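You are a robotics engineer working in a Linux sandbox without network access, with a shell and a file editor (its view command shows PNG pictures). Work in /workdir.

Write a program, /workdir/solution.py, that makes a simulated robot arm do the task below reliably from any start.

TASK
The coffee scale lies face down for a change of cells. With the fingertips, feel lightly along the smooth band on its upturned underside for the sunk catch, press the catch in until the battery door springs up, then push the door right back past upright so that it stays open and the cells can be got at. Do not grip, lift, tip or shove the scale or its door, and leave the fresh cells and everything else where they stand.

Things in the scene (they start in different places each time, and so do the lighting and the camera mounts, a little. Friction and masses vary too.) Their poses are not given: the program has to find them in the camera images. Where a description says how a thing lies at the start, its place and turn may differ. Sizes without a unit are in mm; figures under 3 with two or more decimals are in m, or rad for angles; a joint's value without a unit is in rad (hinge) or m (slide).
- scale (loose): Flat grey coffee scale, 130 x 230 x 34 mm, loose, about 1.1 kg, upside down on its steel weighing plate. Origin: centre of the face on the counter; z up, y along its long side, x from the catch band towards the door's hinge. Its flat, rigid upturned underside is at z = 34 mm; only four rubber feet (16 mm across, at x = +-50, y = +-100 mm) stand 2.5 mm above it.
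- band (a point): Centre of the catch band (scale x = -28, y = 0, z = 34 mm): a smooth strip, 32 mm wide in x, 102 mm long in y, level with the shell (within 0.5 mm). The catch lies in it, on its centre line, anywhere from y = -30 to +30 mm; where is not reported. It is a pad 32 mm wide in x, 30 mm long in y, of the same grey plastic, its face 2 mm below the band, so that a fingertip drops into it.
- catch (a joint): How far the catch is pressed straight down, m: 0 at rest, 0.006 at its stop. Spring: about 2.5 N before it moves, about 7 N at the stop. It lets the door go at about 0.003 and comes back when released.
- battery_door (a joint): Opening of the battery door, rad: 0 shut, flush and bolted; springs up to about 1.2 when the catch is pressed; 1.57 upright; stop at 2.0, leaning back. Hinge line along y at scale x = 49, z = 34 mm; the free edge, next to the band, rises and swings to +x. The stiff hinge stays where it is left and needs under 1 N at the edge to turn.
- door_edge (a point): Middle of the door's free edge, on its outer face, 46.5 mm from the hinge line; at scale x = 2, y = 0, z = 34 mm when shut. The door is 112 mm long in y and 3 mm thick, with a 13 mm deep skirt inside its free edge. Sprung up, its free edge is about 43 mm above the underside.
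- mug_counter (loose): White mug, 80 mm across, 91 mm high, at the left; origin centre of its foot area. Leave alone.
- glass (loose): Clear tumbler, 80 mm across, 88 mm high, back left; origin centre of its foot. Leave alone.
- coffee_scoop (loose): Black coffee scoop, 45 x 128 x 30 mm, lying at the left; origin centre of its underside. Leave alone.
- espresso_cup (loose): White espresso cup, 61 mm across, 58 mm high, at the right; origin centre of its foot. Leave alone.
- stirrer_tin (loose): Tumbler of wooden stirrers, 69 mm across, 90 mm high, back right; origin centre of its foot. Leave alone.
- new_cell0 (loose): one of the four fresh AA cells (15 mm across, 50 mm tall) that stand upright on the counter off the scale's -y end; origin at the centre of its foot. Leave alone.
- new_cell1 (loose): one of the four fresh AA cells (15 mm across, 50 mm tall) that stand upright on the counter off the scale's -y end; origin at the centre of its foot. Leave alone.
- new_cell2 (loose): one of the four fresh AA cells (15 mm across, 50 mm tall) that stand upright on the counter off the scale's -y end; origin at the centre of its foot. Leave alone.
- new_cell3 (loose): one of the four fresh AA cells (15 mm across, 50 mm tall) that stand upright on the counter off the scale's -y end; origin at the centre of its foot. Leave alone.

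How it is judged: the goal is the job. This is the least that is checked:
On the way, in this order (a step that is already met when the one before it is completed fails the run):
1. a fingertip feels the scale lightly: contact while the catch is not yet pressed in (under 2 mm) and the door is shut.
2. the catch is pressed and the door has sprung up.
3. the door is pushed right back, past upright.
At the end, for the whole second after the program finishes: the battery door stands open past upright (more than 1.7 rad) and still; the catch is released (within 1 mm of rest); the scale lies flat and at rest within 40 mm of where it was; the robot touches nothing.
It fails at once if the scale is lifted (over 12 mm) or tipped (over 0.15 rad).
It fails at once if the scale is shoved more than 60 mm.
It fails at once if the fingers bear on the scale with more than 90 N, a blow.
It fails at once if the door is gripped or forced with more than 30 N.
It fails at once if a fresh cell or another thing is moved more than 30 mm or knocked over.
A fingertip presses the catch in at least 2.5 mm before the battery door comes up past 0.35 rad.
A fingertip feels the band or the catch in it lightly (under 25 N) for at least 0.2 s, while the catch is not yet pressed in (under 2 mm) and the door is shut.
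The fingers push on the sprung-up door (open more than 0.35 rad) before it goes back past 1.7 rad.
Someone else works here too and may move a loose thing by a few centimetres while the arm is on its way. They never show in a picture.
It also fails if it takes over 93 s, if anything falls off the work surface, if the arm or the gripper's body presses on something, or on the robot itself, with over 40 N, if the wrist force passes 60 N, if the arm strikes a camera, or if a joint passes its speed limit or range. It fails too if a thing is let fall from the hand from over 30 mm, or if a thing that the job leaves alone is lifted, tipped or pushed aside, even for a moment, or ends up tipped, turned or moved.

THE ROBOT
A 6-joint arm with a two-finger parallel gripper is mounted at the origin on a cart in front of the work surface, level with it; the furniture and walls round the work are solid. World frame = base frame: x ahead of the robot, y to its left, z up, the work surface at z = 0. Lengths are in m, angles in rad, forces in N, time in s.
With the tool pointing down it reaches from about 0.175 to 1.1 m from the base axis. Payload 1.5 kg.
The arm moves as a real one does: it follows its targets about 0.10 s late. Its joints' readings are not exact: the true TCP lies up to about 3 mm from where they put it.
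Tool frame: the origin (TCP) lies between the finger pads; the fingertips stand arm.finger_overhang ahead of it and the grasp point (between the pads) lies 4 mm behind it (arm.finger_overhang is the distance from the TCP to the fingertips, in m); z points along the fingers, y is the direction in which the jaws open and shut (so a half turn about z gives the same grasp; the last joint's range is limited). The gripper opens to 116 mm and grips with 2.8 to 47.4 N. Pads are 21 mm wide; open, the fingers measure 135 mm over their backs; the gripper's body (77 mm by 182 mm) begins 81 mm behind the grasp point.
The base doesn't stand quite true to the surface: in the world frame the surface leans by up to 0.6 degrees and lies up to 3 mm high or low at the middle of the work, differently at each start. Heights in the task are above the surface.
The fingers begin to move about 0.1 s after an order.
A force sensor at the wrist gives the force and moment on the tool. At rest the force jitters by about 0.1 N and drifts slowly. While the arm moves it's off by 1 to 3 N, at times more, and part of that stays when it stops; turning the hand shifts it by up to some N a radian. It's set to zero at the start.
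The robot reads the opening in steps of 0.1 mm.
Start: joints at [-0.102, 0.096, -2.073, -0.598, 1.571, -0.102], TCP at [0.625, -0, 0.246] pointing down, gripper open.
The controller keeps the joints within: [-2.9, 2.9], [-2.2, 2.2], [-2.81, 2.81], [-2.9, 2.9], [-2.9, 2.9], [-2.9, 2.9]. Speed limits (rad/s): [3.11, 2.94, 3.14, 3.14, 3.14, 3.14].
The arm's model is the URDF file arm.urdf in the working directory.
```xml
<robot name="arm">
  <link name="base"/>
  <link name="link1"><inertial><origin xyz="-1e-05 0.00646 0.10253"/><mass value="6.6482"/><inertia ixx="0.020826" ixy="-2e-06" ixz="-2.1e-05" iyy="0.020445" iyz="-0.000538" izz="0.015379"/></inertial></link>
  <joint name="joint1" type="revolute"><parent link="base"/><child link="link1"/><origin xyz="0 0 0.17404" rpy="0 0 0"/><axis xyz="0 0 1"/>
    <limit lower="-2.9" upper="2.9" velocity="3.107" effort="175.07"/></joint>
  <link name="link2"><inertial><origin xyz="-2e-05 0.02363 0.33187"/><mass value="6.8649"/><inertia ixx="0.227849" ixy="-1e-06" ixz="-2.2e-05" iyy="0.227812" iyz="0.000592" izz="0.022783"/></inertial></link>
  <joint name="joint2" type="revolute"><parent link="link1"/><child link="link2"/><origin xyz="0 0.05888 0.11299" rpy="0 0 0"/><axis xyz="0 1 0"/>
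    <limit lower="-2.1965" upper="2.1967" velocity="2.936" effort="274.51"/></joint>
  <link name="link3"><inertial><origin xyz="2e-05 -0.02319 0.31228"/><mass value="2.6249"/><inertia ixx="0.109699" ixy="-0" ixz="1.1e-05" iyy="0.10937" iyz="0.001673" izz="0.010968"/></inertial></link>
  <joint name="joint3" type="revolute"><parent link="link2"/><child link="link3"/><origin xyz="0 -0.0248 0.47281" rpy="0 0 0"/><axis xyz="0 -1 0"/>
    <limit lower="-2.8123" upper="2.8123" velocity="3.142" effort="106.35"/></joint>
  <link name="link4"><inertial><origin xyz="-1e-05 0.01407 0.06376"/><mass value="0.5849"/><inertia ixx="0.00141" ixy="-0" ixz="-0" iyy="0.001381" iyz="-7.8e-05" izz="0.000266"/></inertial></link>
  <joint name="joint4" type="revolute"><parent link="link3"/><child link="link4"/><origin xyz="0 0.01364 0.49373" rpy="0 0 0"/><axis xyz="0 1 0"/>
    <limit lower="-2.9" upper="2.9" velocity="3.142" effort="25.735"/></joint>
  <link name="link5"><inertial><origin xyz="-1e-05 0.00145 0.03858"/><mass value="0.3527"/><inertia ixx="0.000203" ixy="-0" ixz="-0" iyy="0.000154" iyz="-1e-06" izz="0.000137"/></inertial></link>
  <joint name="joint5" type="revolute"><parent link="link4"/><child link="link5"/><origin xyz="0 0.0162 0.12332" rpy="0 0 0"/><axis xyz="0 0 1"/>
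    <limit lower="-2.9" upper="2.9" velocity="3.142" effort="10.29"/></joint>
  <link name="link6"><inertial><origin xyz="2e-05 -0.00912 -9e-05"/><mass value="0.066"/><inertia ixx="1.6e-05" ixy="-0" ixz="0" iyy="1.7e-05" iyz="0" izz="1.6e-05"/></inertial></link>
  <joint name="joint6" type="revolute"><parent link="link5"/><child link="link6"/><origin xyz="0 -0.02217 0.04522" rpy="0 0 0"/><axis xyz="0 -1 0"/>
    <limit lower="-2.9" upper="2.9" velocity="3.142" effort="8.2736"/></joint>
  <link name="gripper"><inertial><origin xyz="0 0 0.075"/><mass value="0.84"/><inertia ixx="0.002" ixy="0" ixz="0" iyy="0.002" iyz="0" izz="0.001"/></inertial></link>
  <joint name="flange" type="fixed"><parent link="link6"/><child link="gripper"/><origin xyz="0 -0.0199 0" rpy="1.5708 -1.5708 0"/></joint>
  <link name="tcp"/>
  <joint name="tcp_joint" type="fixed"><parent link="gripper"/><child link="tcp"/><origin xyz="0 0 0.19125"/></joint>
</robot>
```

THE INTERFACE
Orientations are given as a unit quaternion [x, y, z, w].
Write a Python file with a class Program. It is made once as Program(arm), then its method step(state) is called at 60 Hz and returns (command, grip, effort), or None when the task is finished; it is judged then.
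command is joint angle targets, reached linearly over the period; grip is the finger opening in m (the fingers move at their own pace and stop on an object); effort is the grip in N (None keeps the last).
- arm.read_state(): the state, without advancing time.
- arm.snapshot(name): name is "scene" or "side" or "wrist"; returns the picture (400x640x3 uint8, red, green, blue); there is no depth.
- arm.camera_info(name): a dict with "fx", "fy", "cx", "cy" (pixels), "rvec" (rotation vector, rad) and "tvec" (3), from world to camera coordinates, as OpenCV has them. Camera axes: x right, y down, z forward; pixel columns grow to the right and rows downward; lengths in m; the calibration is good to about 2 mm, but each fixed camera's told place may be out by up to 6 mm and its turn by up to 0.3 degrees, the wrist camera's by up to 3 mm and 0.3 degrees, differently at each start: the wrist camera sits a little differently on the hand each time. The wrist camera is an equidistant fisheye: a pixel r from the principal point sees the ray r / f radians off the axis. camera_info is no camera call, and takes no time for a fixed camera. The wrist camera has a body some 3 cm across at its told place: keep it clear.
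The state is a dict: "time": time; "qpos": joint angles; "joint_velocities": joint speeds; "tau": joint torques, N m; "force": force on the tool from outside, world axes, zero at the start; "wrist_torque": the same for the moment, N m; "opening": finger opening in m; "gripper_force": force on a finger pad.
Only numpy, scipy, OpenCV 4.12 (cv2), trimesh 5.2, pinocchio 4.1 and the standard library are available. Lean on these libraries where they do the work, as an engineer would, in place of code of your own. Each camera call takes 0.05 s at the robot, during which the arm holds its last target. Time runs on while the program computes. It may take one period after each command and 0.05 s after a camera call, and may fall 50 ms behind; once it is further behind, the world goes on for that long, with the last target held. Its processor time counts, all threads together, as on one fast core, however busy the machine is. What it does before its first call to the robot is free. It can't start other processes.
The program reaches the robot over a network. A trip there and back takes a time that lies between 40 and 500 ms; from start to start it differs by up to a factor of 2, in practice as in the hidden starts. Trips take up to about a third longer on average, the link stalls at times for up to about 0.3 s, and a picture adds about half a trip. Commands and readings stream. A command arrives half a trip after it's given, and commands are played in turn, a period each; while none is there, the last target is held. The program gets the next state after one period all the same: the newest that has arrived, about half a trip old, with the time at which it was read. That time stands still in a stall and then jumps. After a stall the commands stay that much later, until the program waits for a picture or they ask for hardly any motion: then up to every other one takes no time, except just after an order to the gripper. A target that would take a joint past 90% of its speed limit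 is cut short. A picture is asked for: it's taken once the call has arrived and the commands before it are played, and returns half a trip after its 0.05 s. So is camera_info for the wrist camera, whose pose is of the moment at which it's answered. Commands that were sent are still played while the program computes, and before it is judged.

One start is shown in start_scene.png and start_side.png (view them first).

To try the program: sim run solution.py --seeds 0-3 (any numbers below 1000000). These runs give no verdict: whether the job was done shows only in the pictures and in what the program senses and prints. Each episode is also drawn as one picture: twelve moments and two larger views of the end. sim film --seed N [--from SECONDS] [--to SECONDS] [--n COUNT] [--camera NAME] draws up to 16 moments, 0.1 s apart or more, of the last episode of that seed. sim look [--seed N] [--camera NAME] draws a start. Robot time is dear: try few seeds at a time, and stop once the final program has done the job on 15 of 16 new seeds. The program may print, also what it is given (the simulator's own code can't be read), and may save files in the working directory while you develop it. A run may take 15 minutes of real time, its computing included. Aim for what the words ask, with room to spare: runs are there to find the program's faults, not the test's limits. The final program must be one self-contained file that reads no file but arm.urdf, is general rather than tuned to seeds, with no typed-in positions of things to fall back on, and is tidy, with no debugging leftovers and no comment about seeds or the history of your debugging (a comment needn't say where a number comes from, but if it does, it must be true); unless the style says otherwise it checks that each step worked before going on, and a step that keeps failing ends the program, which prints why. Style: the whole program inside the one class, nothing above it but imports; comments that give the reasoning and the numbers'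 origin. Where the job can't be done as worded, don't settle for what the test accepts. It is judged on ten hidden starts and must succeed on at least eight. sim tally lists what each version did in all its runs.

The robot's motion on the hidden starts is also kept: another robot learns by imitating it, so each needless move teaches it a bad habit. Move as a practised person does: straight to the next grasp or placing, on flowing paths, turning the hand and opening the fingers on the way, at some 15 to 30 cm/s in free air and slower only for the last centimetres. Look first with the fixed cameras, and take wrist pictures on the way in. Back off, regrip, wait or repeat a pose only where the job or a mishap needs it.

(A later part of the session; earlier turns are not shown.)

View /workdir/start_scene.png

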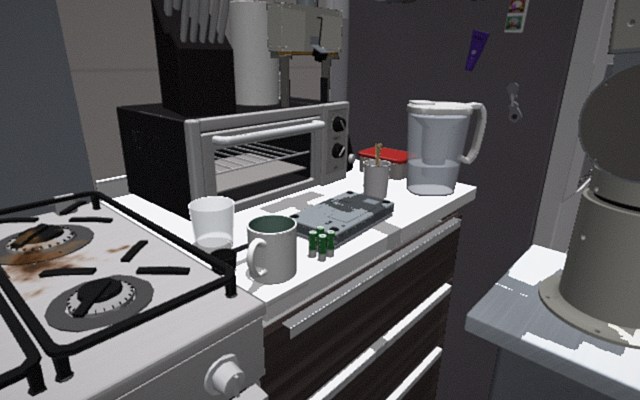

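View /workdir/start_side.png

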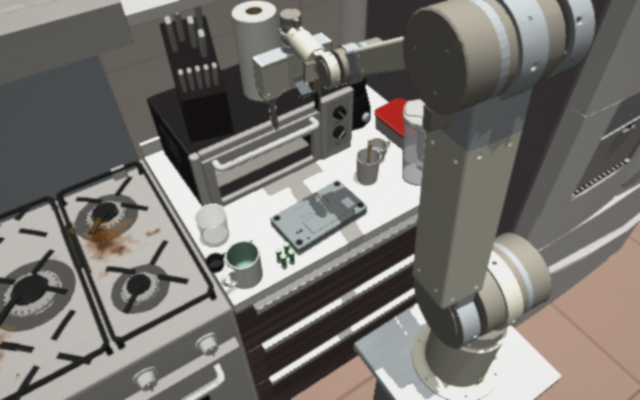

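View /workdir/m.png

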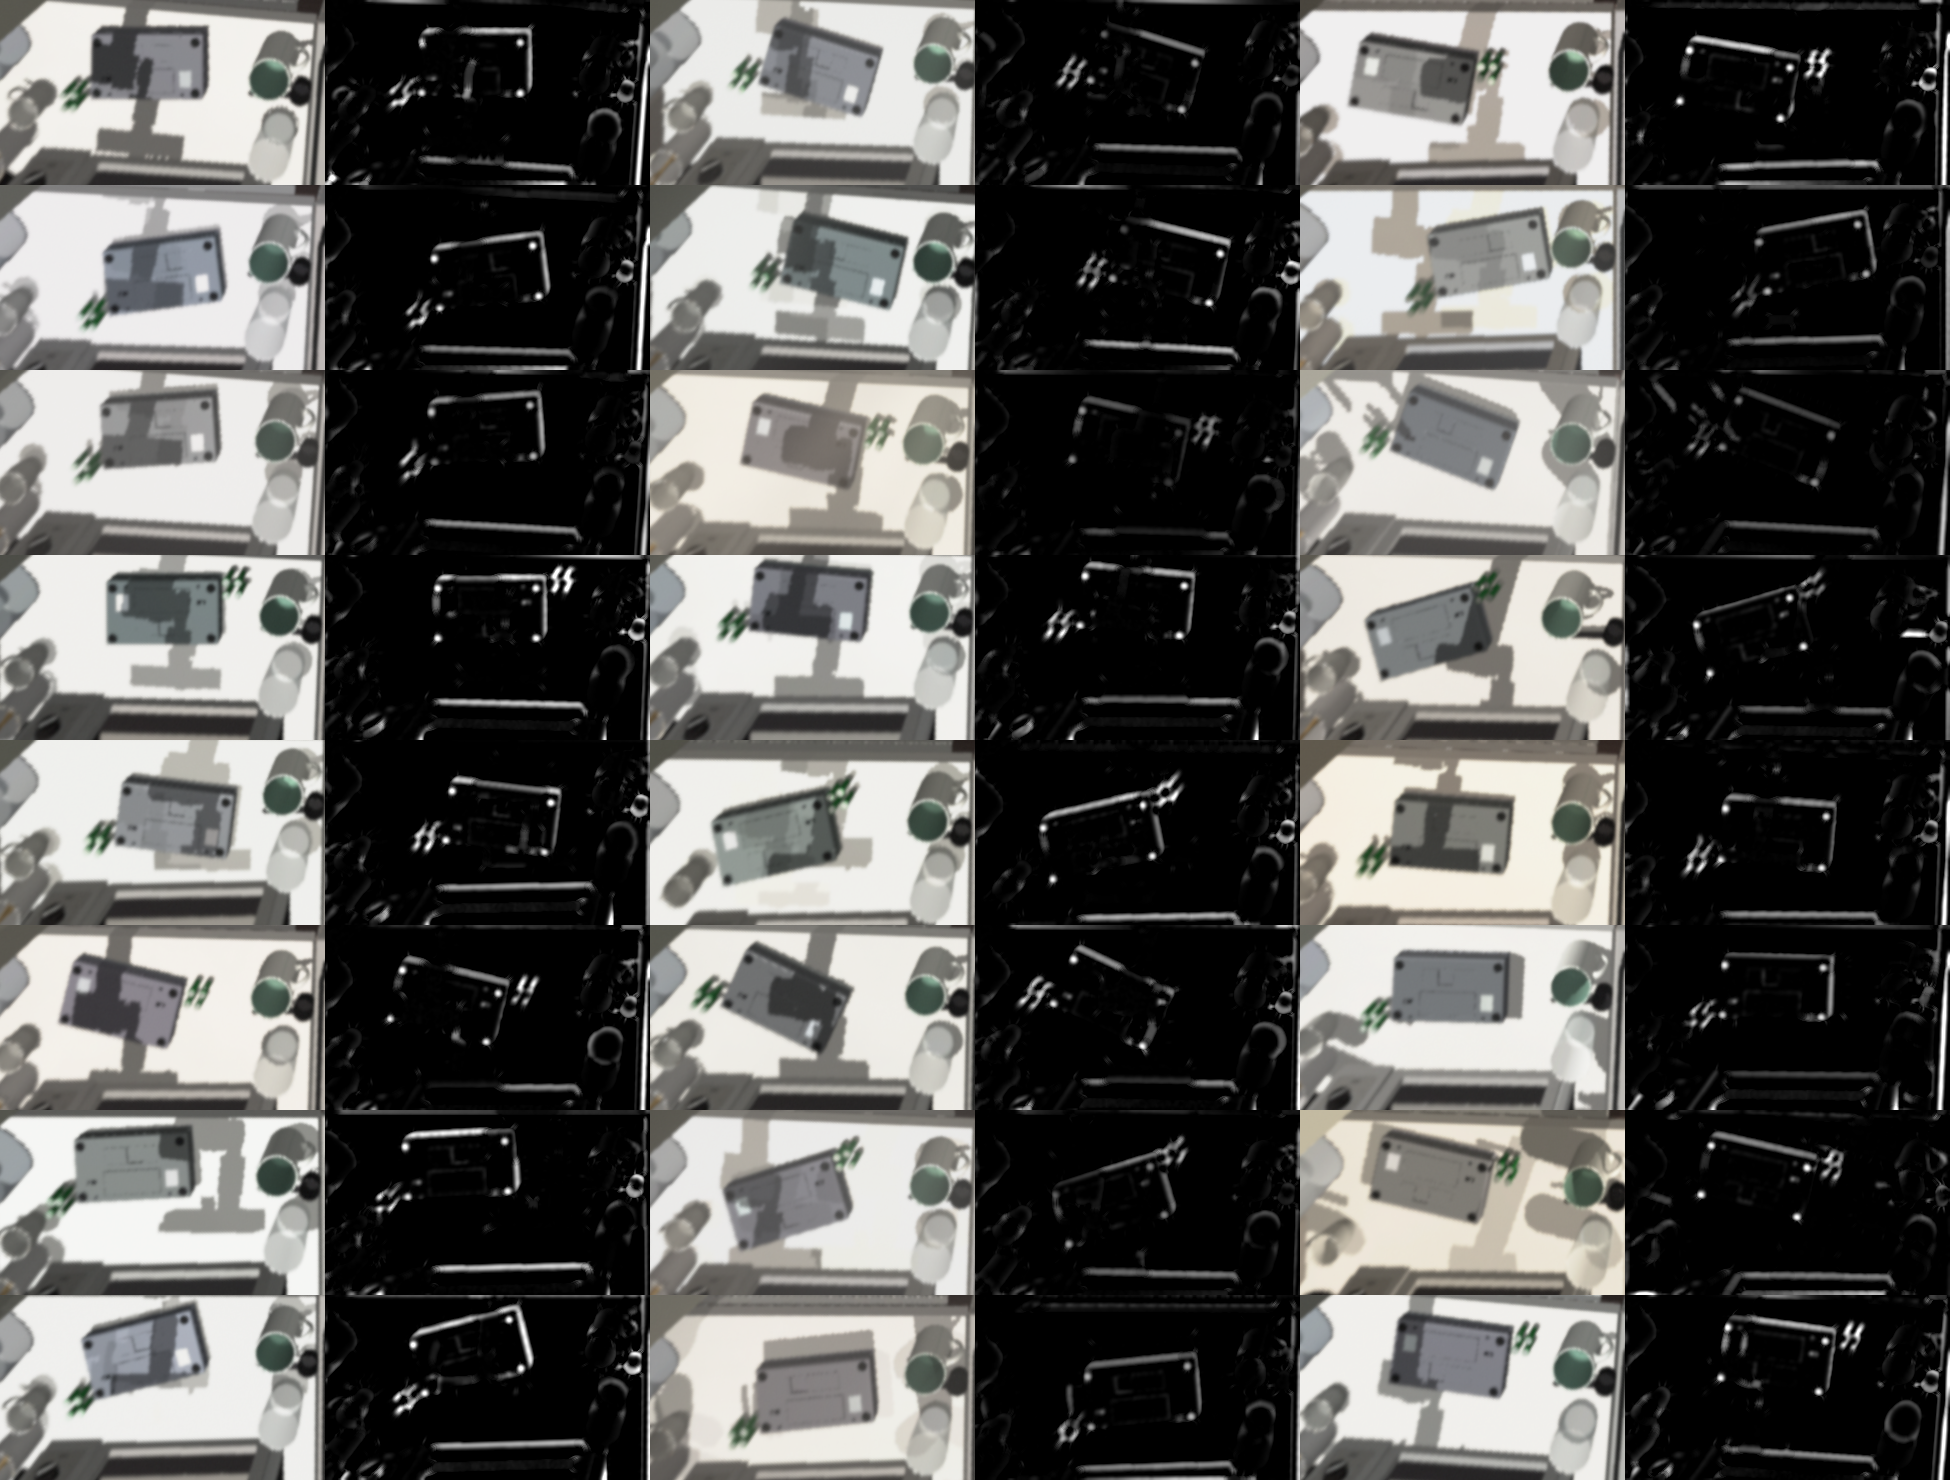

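```bash
cd /workdir; cat > dev/exp1.py <<'E'
import numpy as np, cv2, pinocchio as pin, pickle, time
from scipy.spatial.transform import Rotation
class Program:
    def __init__(s, arm):
        s.arm=arm; s.m=pin.buildModelFromUrdf('arm.urdf'); s.d=s.m.createData(); s.f=s.m.getFrameId('tcp')
        s.st=arm.read_state(); s.q=s.st['qpos'].copy(); s.log=[]; s.pics=[]; s.g=s.run(); s.tag=''
    def step(s,st):
        s.st=st
        r=next(s.g,None)
        s.log.append(dict(st,cmd=s.P.copy(),tip=s.fk(st['qpos'])[0],tag=s.tag))
        if r is None: pickle.dump((s.log,s.pics),open('/workdir/dev/e1_%d.pkl'%int(s.pics[0][2]['fx']*1000),'wb')); print(int(s.pics[0][2]['fx']*1000))
        return r
    def fk(s,q):
        pin.framesForwardKinematics(s.m,s.d,q);T=s.d.oMf[s.f];return T.translation+T.rotation[:,2]*.008,T.rotation.copy()
    def go(s,P):
        s.P=np.array(P,float)
        R=Rotation.from_euler('ZYX',[P[3],-P[4],np.pi]).as_matrix()
        for _ in range(3):
            p,Rc=s.fk(s.q)
            J=pin.computeFrameJacobian(s.m,s.d,s.q,s.f,pin.LOCAL_WORLD_ALIGNED)
            s.q=s.q+np.linalg.solve(J,np.r_[P[:3]-R[:,2]*.008-(p-Rc[:,2]*.008),pin.log3(R@Rc.T)])
        return s.q.copy(),0.,20.
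    def move(s,P,T):
        a=s.P.copy();n=int(T*60)
        for i in range(1,n+1):
            u=i/n;yield s.go(a+(np.array(P)-a)*u**3*(10-15*u+6*u*u))
    def hold(s,T):
        for _ in range(int(T*60)): yield s.go(s.P)
    def pic(s,n):
        im=s.arm.snapshot(n);c=s.arm.camera_info(n);s.pics.append((n,im,c,s.arm.read_state()));return im,c
    def project(s,c,P,fish):
        P=P@cv2.Rodrigues(c['rvec'])[0].T+c['tvec']
        if fish:
            r=np.hypot(P[...,0],P[...,1])+1e-9;k=np.arctan2(r,P[...,2])/r
        else:k=1/P[...,2]
        return np.stack([P[...,0]*k*c['fx']+c['cx'],P[...,1]*k*c['fy']+c['cy']],-1).astype('f')
    def find(s,im,c,fish):
        res=.002
        X,Y=np.meshgrid(np.arange(.3,.70,res),np.arange(-.3,.35,res),indexing='ij')
        top=cv2.remap(im,s.project(c,np.stack([X,Y,X*0+.036],-1),fish),None,cv2.INTER_LINEAR)
        L=cv2.GaussianBlur(np.log(top.mean(2).astype('f')+5),(0,0),1.)
        ring=np.array([np.roll(L,(round(5.5*np.cos(a)),round(5.5*np.sin(a))),(0,1)) for a in np.arange(8)*np.pi/4])
        B=np.sqrt(np.clip(np.sort(ring,0)[1]-L,0,.3))
        best=(0,)
        for a in np.radians(np.arange(-45,45,1)):
            R=np.array([[np.cos(a),-np.sin(a)],[np.sin(a),np.cos(a)]])
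            S=sum(np.roll(B,tuple(-np.round(R@[x,y]/res).astype(int)),(0,1)) for x in(-.05,.05) for y in(-.1,.1))
            S=cv2.GaussianBlur(S,(0,0),1);i=np.unravel_index(S.argmax(),S.shape)
            if S[i]>best[0]:best=(S[i],X[i],Y[i],a,i,R)
        sc,x,y,a,i,R=best
        v=[L[tuple(np.array(i)+np.round(k*R@[.028,.08]/res).astype(int))] for k in(1,-1)]
        print(sc,x,y,a,v)
        return np.array([x,y]),a,1 if v[0]>v[1] else -1,R
    def run(s):
        s.P=np.r_[s.fk(s.q)[0],0,0]
        o,a,k,R=s.find(*s.pic('side'),False); s.pic('scene'); s.pic('wrist')
        t=np.radians(20)
        yield from s.move([.52,o[1]*.5,.22,a*.5,t*.5],.9)
        yield from s.move([*(o+R@[-.04,0]),.11,a,t],1.);yield from s.hold(.2)
        o,a,k2,R=s.find(*s.pic('wrist'),True)
        b=o+R@[-.028*k+.002,-.036]
        yield from s.move([*b,.050,a,t],1.);yield from s.hold(.2)
        s.pic('wrist')
        s.tag='still';yield from s.hold(.6)
        f0=np.mean([l['force'] for l in s.log[-15:]],0)
        s.tag='down'
        while s.st['force'][2]-f0[2]<1.2 and s.P[2]>.028:
            yield s.go(s.P-[0,0,(.005 if s.P[2]>.045 else .002)/60,0,0])
        zc=s.fk(s.st['qpos'])[0][2]
        s.tag='hold';yield from s.hold(1.)
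        s.tag='back';yield from s.move([*b,zc,a,t],.5);yield from s.hold(.7)
        s.tag='slide'
        for i in range(360):
            yield s.go(s.P+[*(R@[0,.012/60]),0,0,0])
        s.tag='hold';yield from s.hold(.6)
        s.pic('wrist');s.pic('side')
E
sim run dev/exp1.py --seeds 0,5
```

```text
seed 0: ran (20.9 s)
  peaks (forces smoothed over 0.04 s; joint_speed as a share of its limit): {'wrist_N': 9.14, 'joint_speed': 0.43}
  printed:
    2.0937386 0.49600000000000016 0.06800000000000034 0.06981317007977318 [np.float32(5.463676), np.float32(4.9050937)]
    2.1454508 0.5000000000000002 0.06000000000000033 0.06981317007977318 [np.float32(5.1923122), np.float32(4.502631)]
    502424
seed 5: ran (24.13 s)
  peaks (forces smoothed over 0.04 s; joint_speed as a share of its limit): {'wrist_N': 9.12, 'joint_speed': 0.43}
  printed:
    2.139067 0.49800000000000016 -0.04599999999999976 -0.15707963267948966 [np.float32(5.0284796), np.float32(5.4629564)]
    2.11828 0.5000000000000002 -0.04999999999999977 -0.15707963267948966 [np.float32(4.8558493), np.float32(5.2429557)]
    502424
seed 0 drawn, picture: /workdir/pics/film_3_0.png
seed 5 drawn, picture: /workdir/pics/film_3_5.png
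2 run
```

```bash
cd /workdir; cat > dev/plot.py <<'E'
import numpy as np,cv2
def plot(t,series,fn,W=1600,H=200):
    out=[]
    for name,ys in series:
        im=np.full((H,W,3),255,'u1');ys=np.atleast_2d(ys);lo,hi=ys.min(),ys.max()+1e-9
        st=10**np.floor(np.log10((hi-lo)/2)); 
        if (hi-lo)/st>10: st*=2
        for g in np.arange(np.ceil(lo/st)*st,hi,st):
            y=int((H-10)-(g-lo)/(hi-lo)*(H-20));cv2.line(im,(0,y),(W,y),(220,)*3);cv2.putText(im,'%.4g'%g,(0,y),0,.4,(0,0,0))
        for g in range(int(t[0])+1,int(t[-1])+1):
            x=int((g-t[0])/(t[-1]-t[0])*W);cv2.line(im,(x,0),(x,H),(220,)*3);cv2.putText(im,str(g),(x,H-2),0,.4,(0,0,0))
        for y,c in zip(ys,[(0,0,255),(0,150,0),(255,0,0),(0,0,0)]):
            cv2.polylines(im,[np.c_[(t-t[0])/(t[-1]-t[0])*W,(H-10)-(y-lo)/(hi-lo)*(H-20)].astype('i')],0,c)
        cv2.putText(im,name,(60,14),0,.5,(0,0,0));im[-1]=0;out.append(im)
    cv2.imwrite(fn,np.vstack(out))
E
cat > dev/v1.py <<'E'
import pickle,sys,numpy as np,cv2
from plot import plot
log,pics=pickle.load(open(sys.argv[1],'rb'))
cv2.imwrite('m.png',np.vstack([np.hstack([cv2.resize(pics[i][1],None,fx=1.5,fy=1.5) for i in r]) for r in ((3,4),(5,6))])[...,::-1])
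L=[l for l in log if l['tag']]
g=lambda k:np.array([l[k] for l in L]).T
plot(g('time'),[('z',np.array([np.minimum(g('cmd')[2],1),g('tip')[2]])*1e3),('F',g('force')),('M',g('wrist_torque')),('err',(g('tip')-g('cmd')[:3])*1e3)],'p.png',H=300)
E
python3 dev/v1.py dev/e1_502424.pkl
```

View /workdir/m.png

View /workdir/p.png

View /workdir/pics/film_3_0.png

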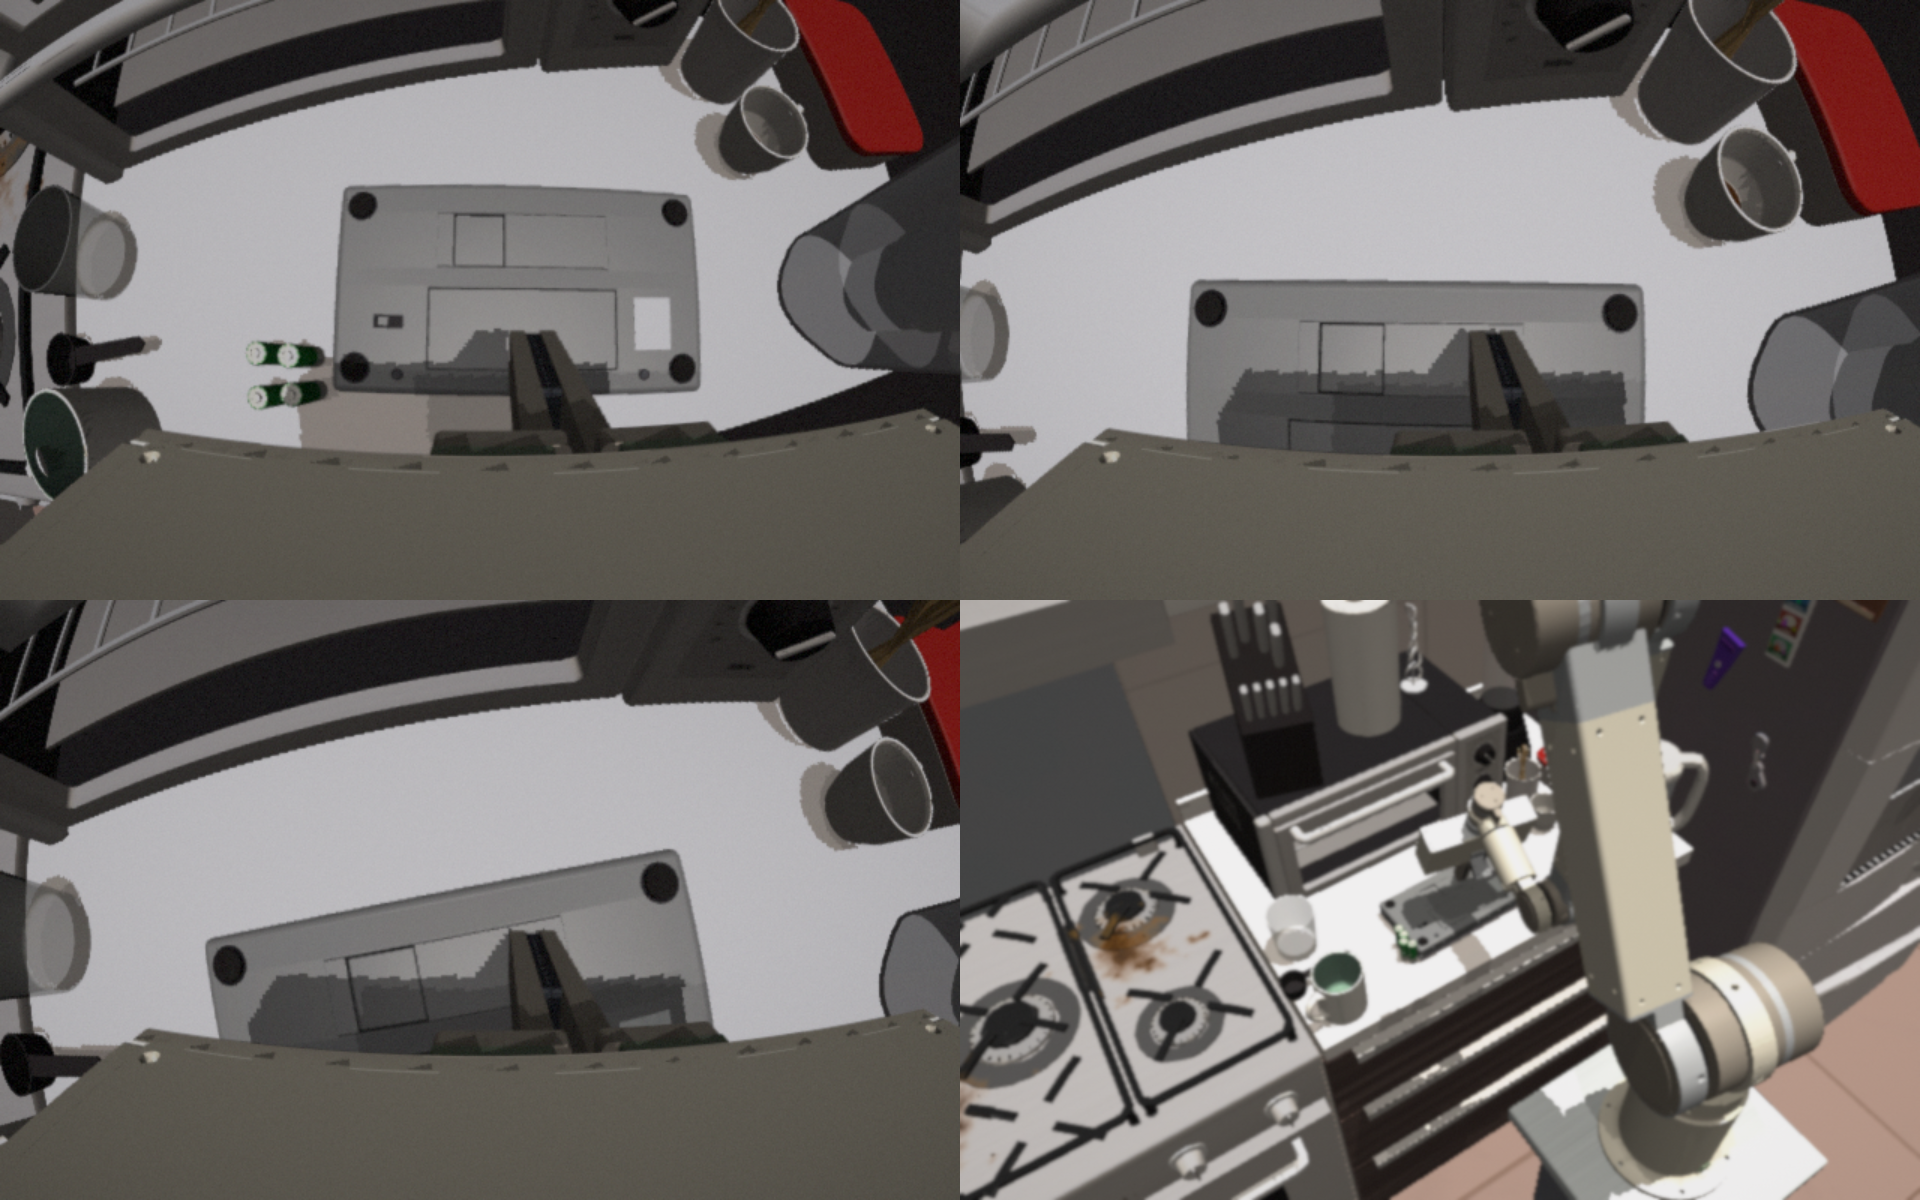

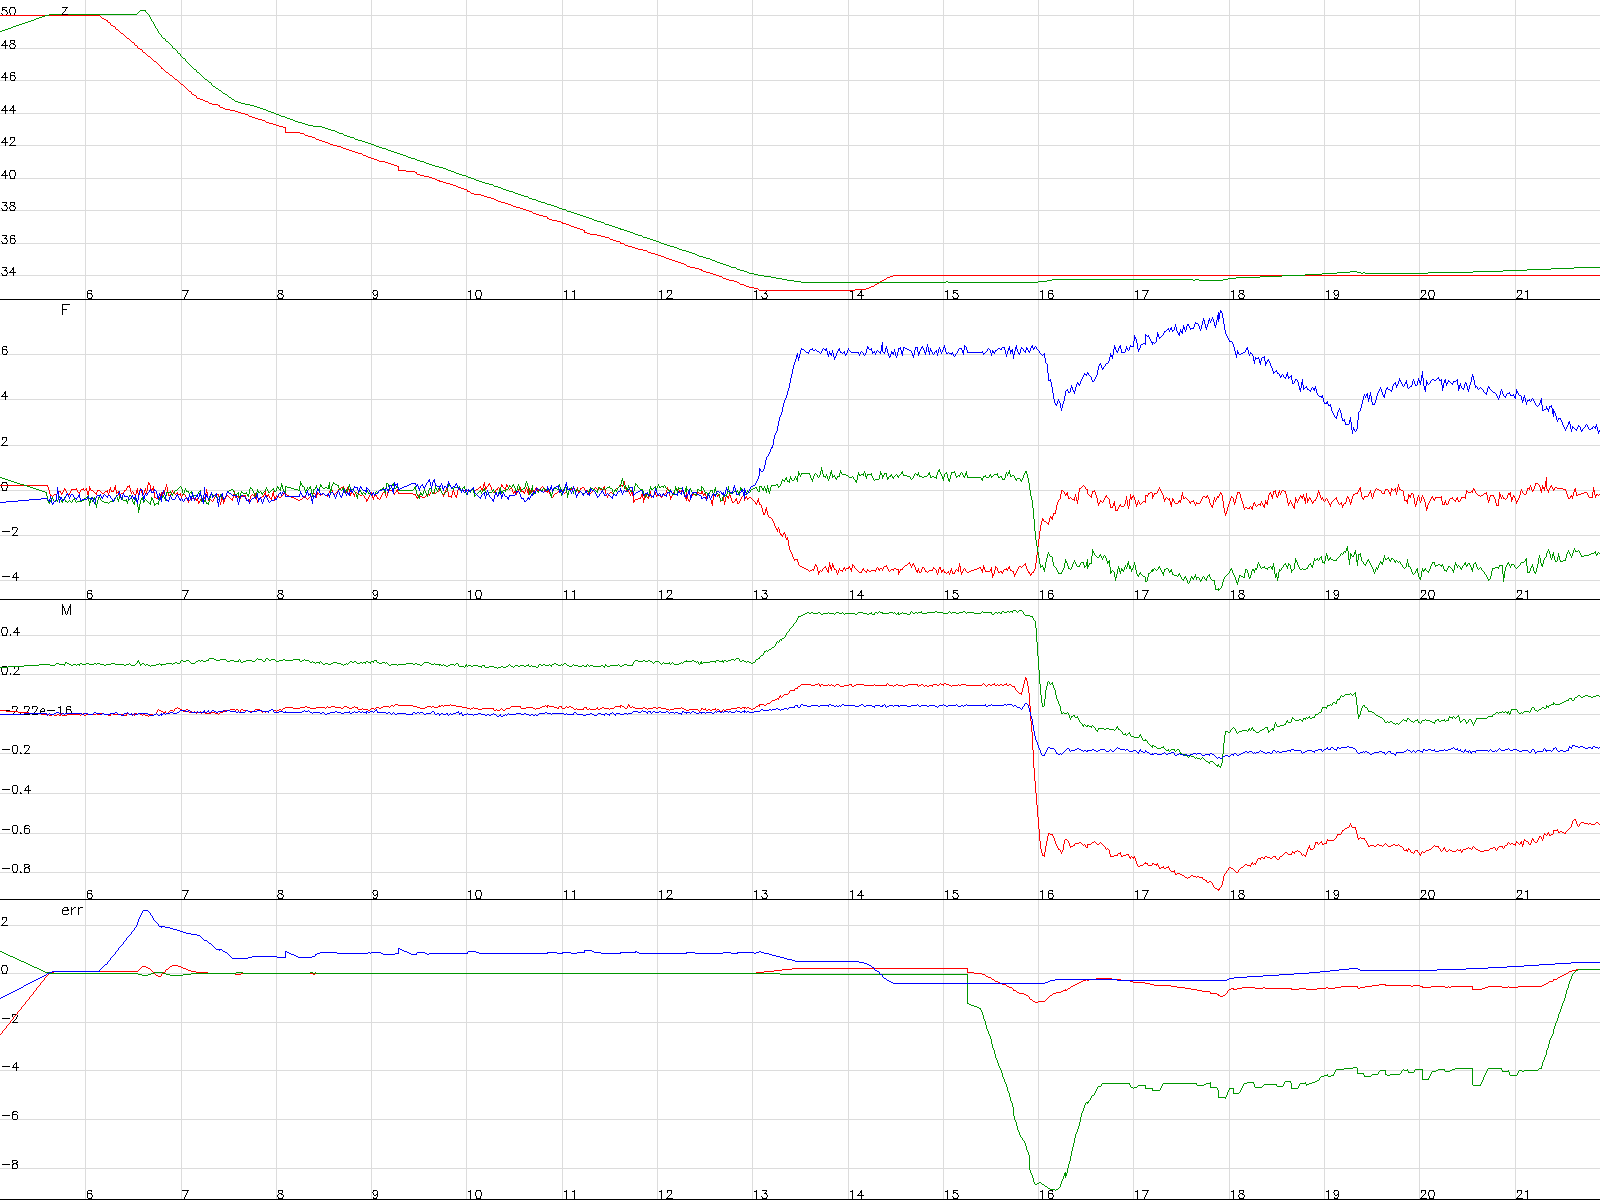

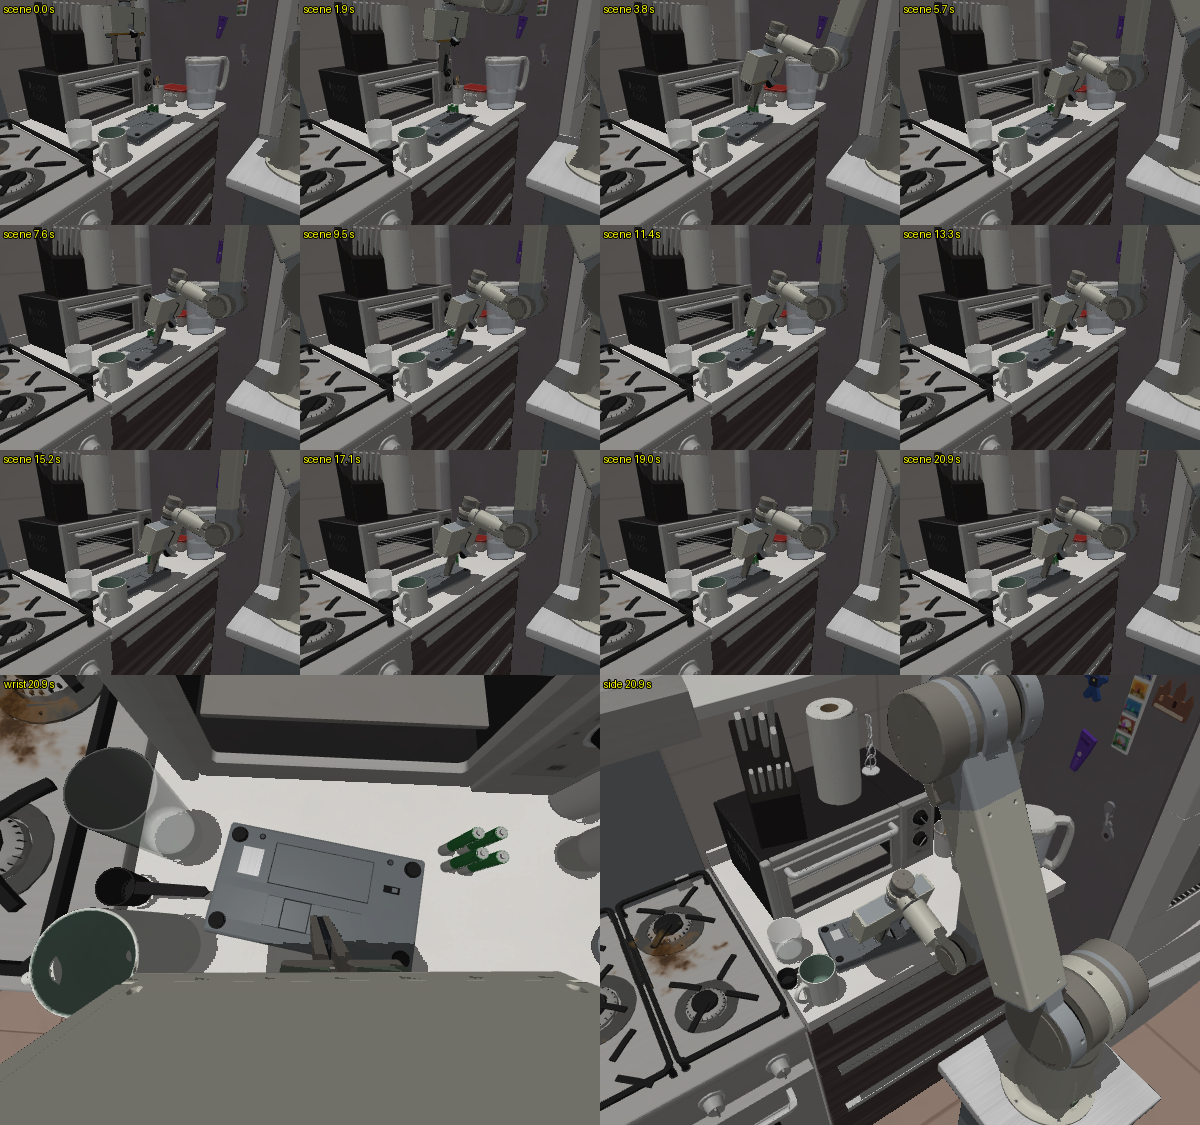

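```bash
cd /workdir; python3 - <<'E'
s=open('dev/exp1.py').read()
s=s.replace("cmd=s.P.copy(),","cmd=s.P.copy(),qc=s.q.copy(),")
s=s.replace("'/workdir/dev/e1_%d.pkl'%int(s.pics[0][2]['fx']*1000)","'/workdir/dev/e2.pkl'").replace("; print(int(s.pics[0][2]['fx']*1000))","")
s=s[:s.index("    def run(s)")]+'''    def ramp(s,v,T):
        for i in range(int(T*60)): yield s.go(s.P+np.r_[np.array(v)/60000,0,0])
    def run(s):
        s.P=np.r_[s.fk(s.q)[0],0,0]
        t=np.radians(20)
        yield from s.move([.52,0,.22,0,t*.5],.9)
        yield from s.move([.48,0,.10,0,t],1.)
        s.tag='x'
        yield from s.hold(.5)
        yield from s.ramp([0,0,-2],1.5)
        yield from s.hold(.7)
        yield from s.ramp([0,0,10],.1)
        yield from s.hold(2)
        yield from s.ramp([0,0,-.5],3)
        yield from s.ramp([0,0,.5],3)
        yield from s.ramp([0,8,0],1)
        yield from s.ramp([0,8,-.3],2)
        yield from s.ramp([0,8,.3],2)
        yield from s.hold(1)
'''
open('dev/exp2.py','w').write(s)
E
sim run dev/exp2.py --seeds 5
cat > dev/v2.py <<'E'
import pickle,sys,numpy as np,cv2
from plot import plot
log,pics=pickle.load(open(sys.argv[1],'rb'))
L=[l for l in log if l['tag']]
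g=lambda k:np.array([l[k] for l in L]).T
t=np.arange(len(L))/60
plot(t,[('z',np.array([g('cmd')[2],g('tip')[2]])*1e3)]+[x for j in(1,2,3) for x in [('q%d'%(j+1),(np.array([g('qc')[j],g('qpos')[j]])-g('qc')[j][0])*1e3),('tau',g('tau')[j])]]+[('F',g('force'))],'p.png',H=200)
E
python3 dev/v2.py dev/e2.pkl
```

View /workdir/p.png

```text
seed 5: ran (20.12 s)
  peaks (forces smoothed over 0.04 s; joint_speed as a share of its limit): {'wrist_N': 1.12, 'joint_speed': 0.45}
seed 5 drawn, picture: /workdir/pics/film_4_5.png
1 run
```

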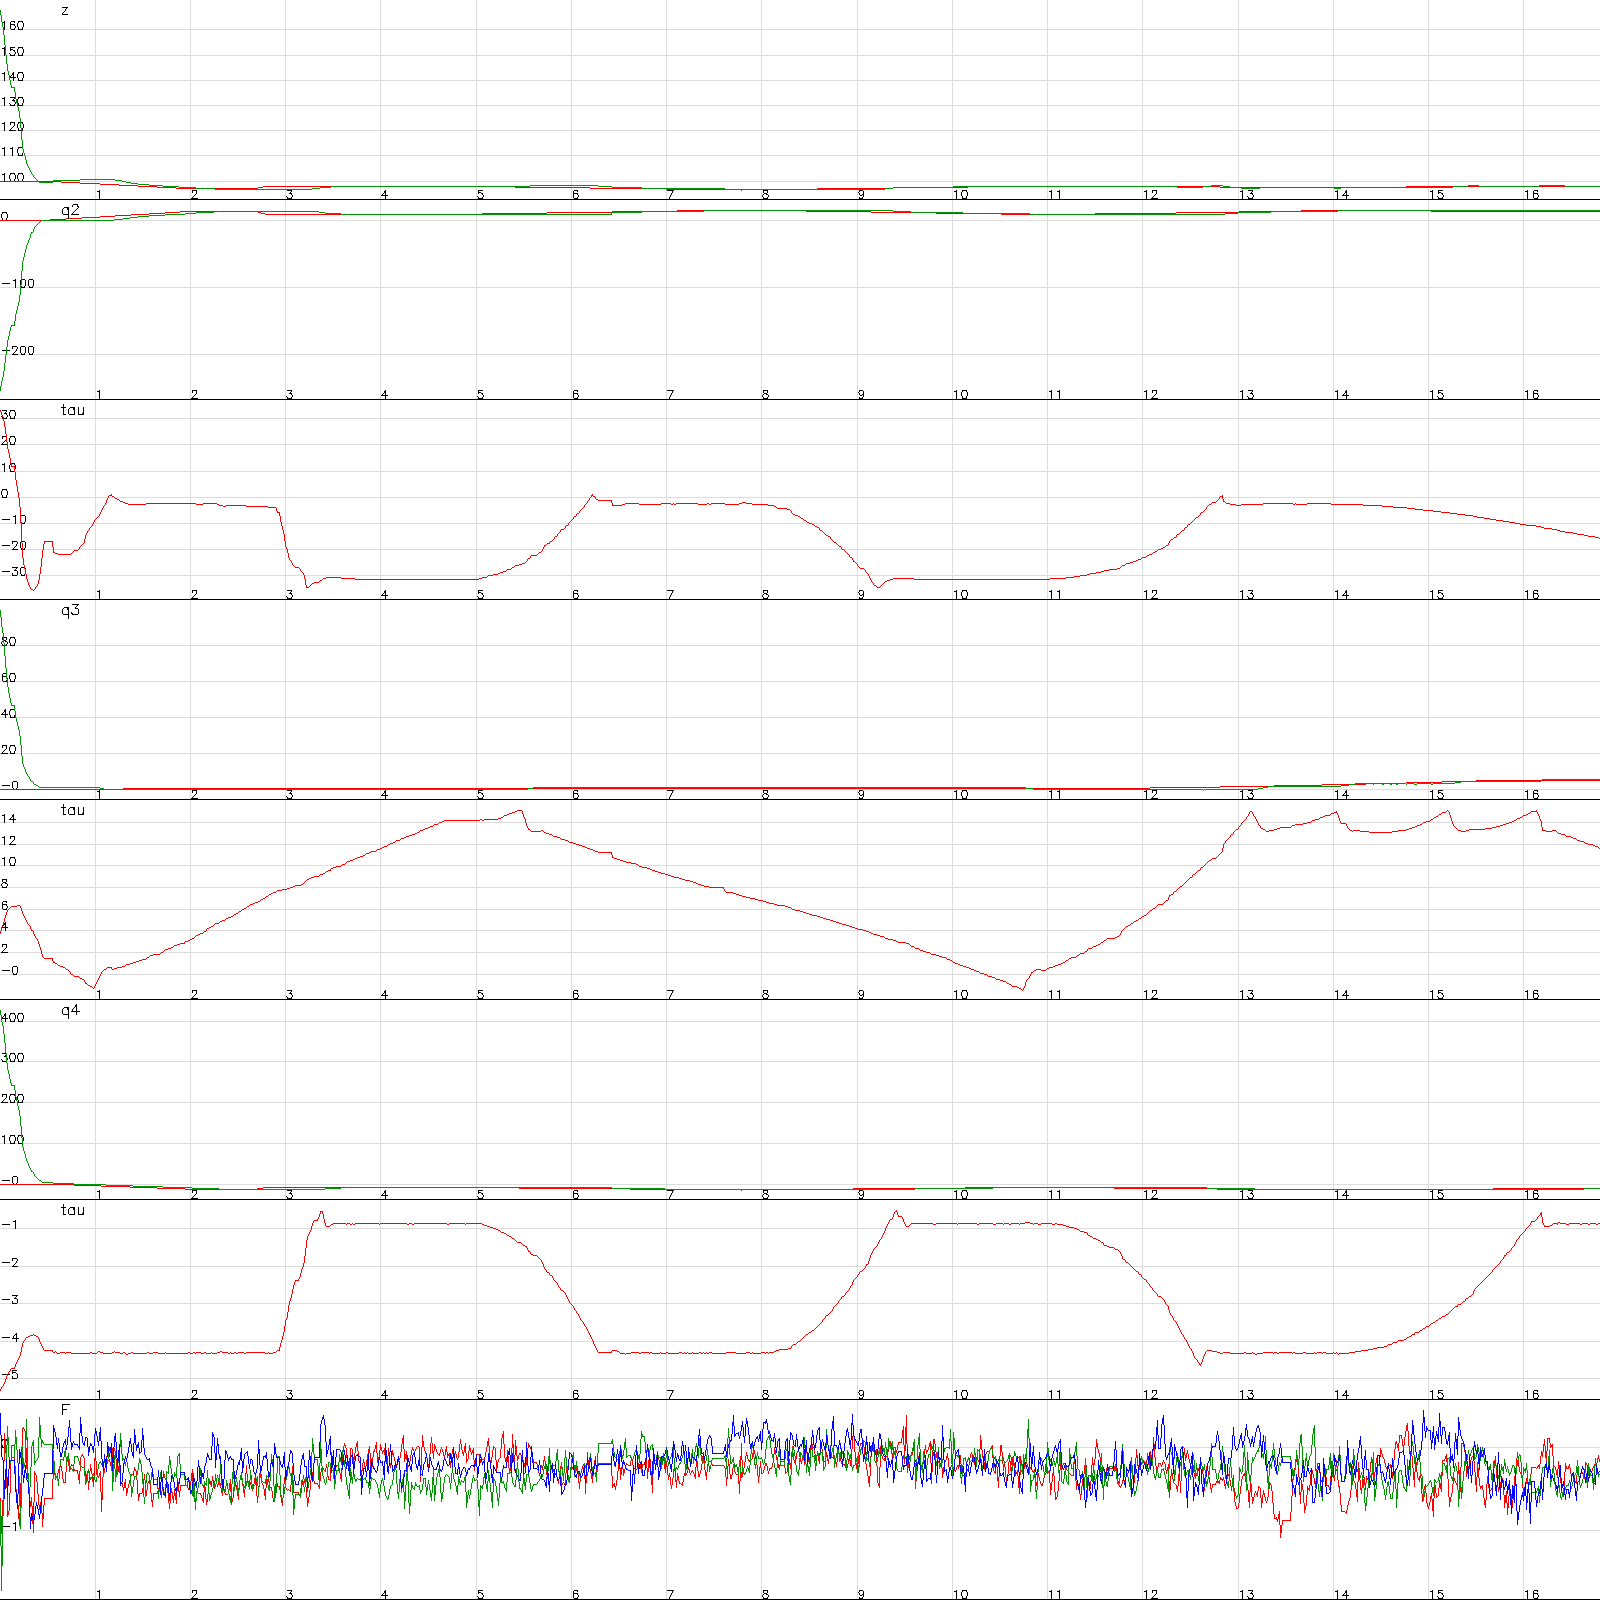

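```bash
cd /workdir; sed -i "s/if l\['tag'\]\]/if l['tag']][32:]/" dev/v2.py; python3 dev/v2.py dev/e2.pkl
```

View /workdir/p.png

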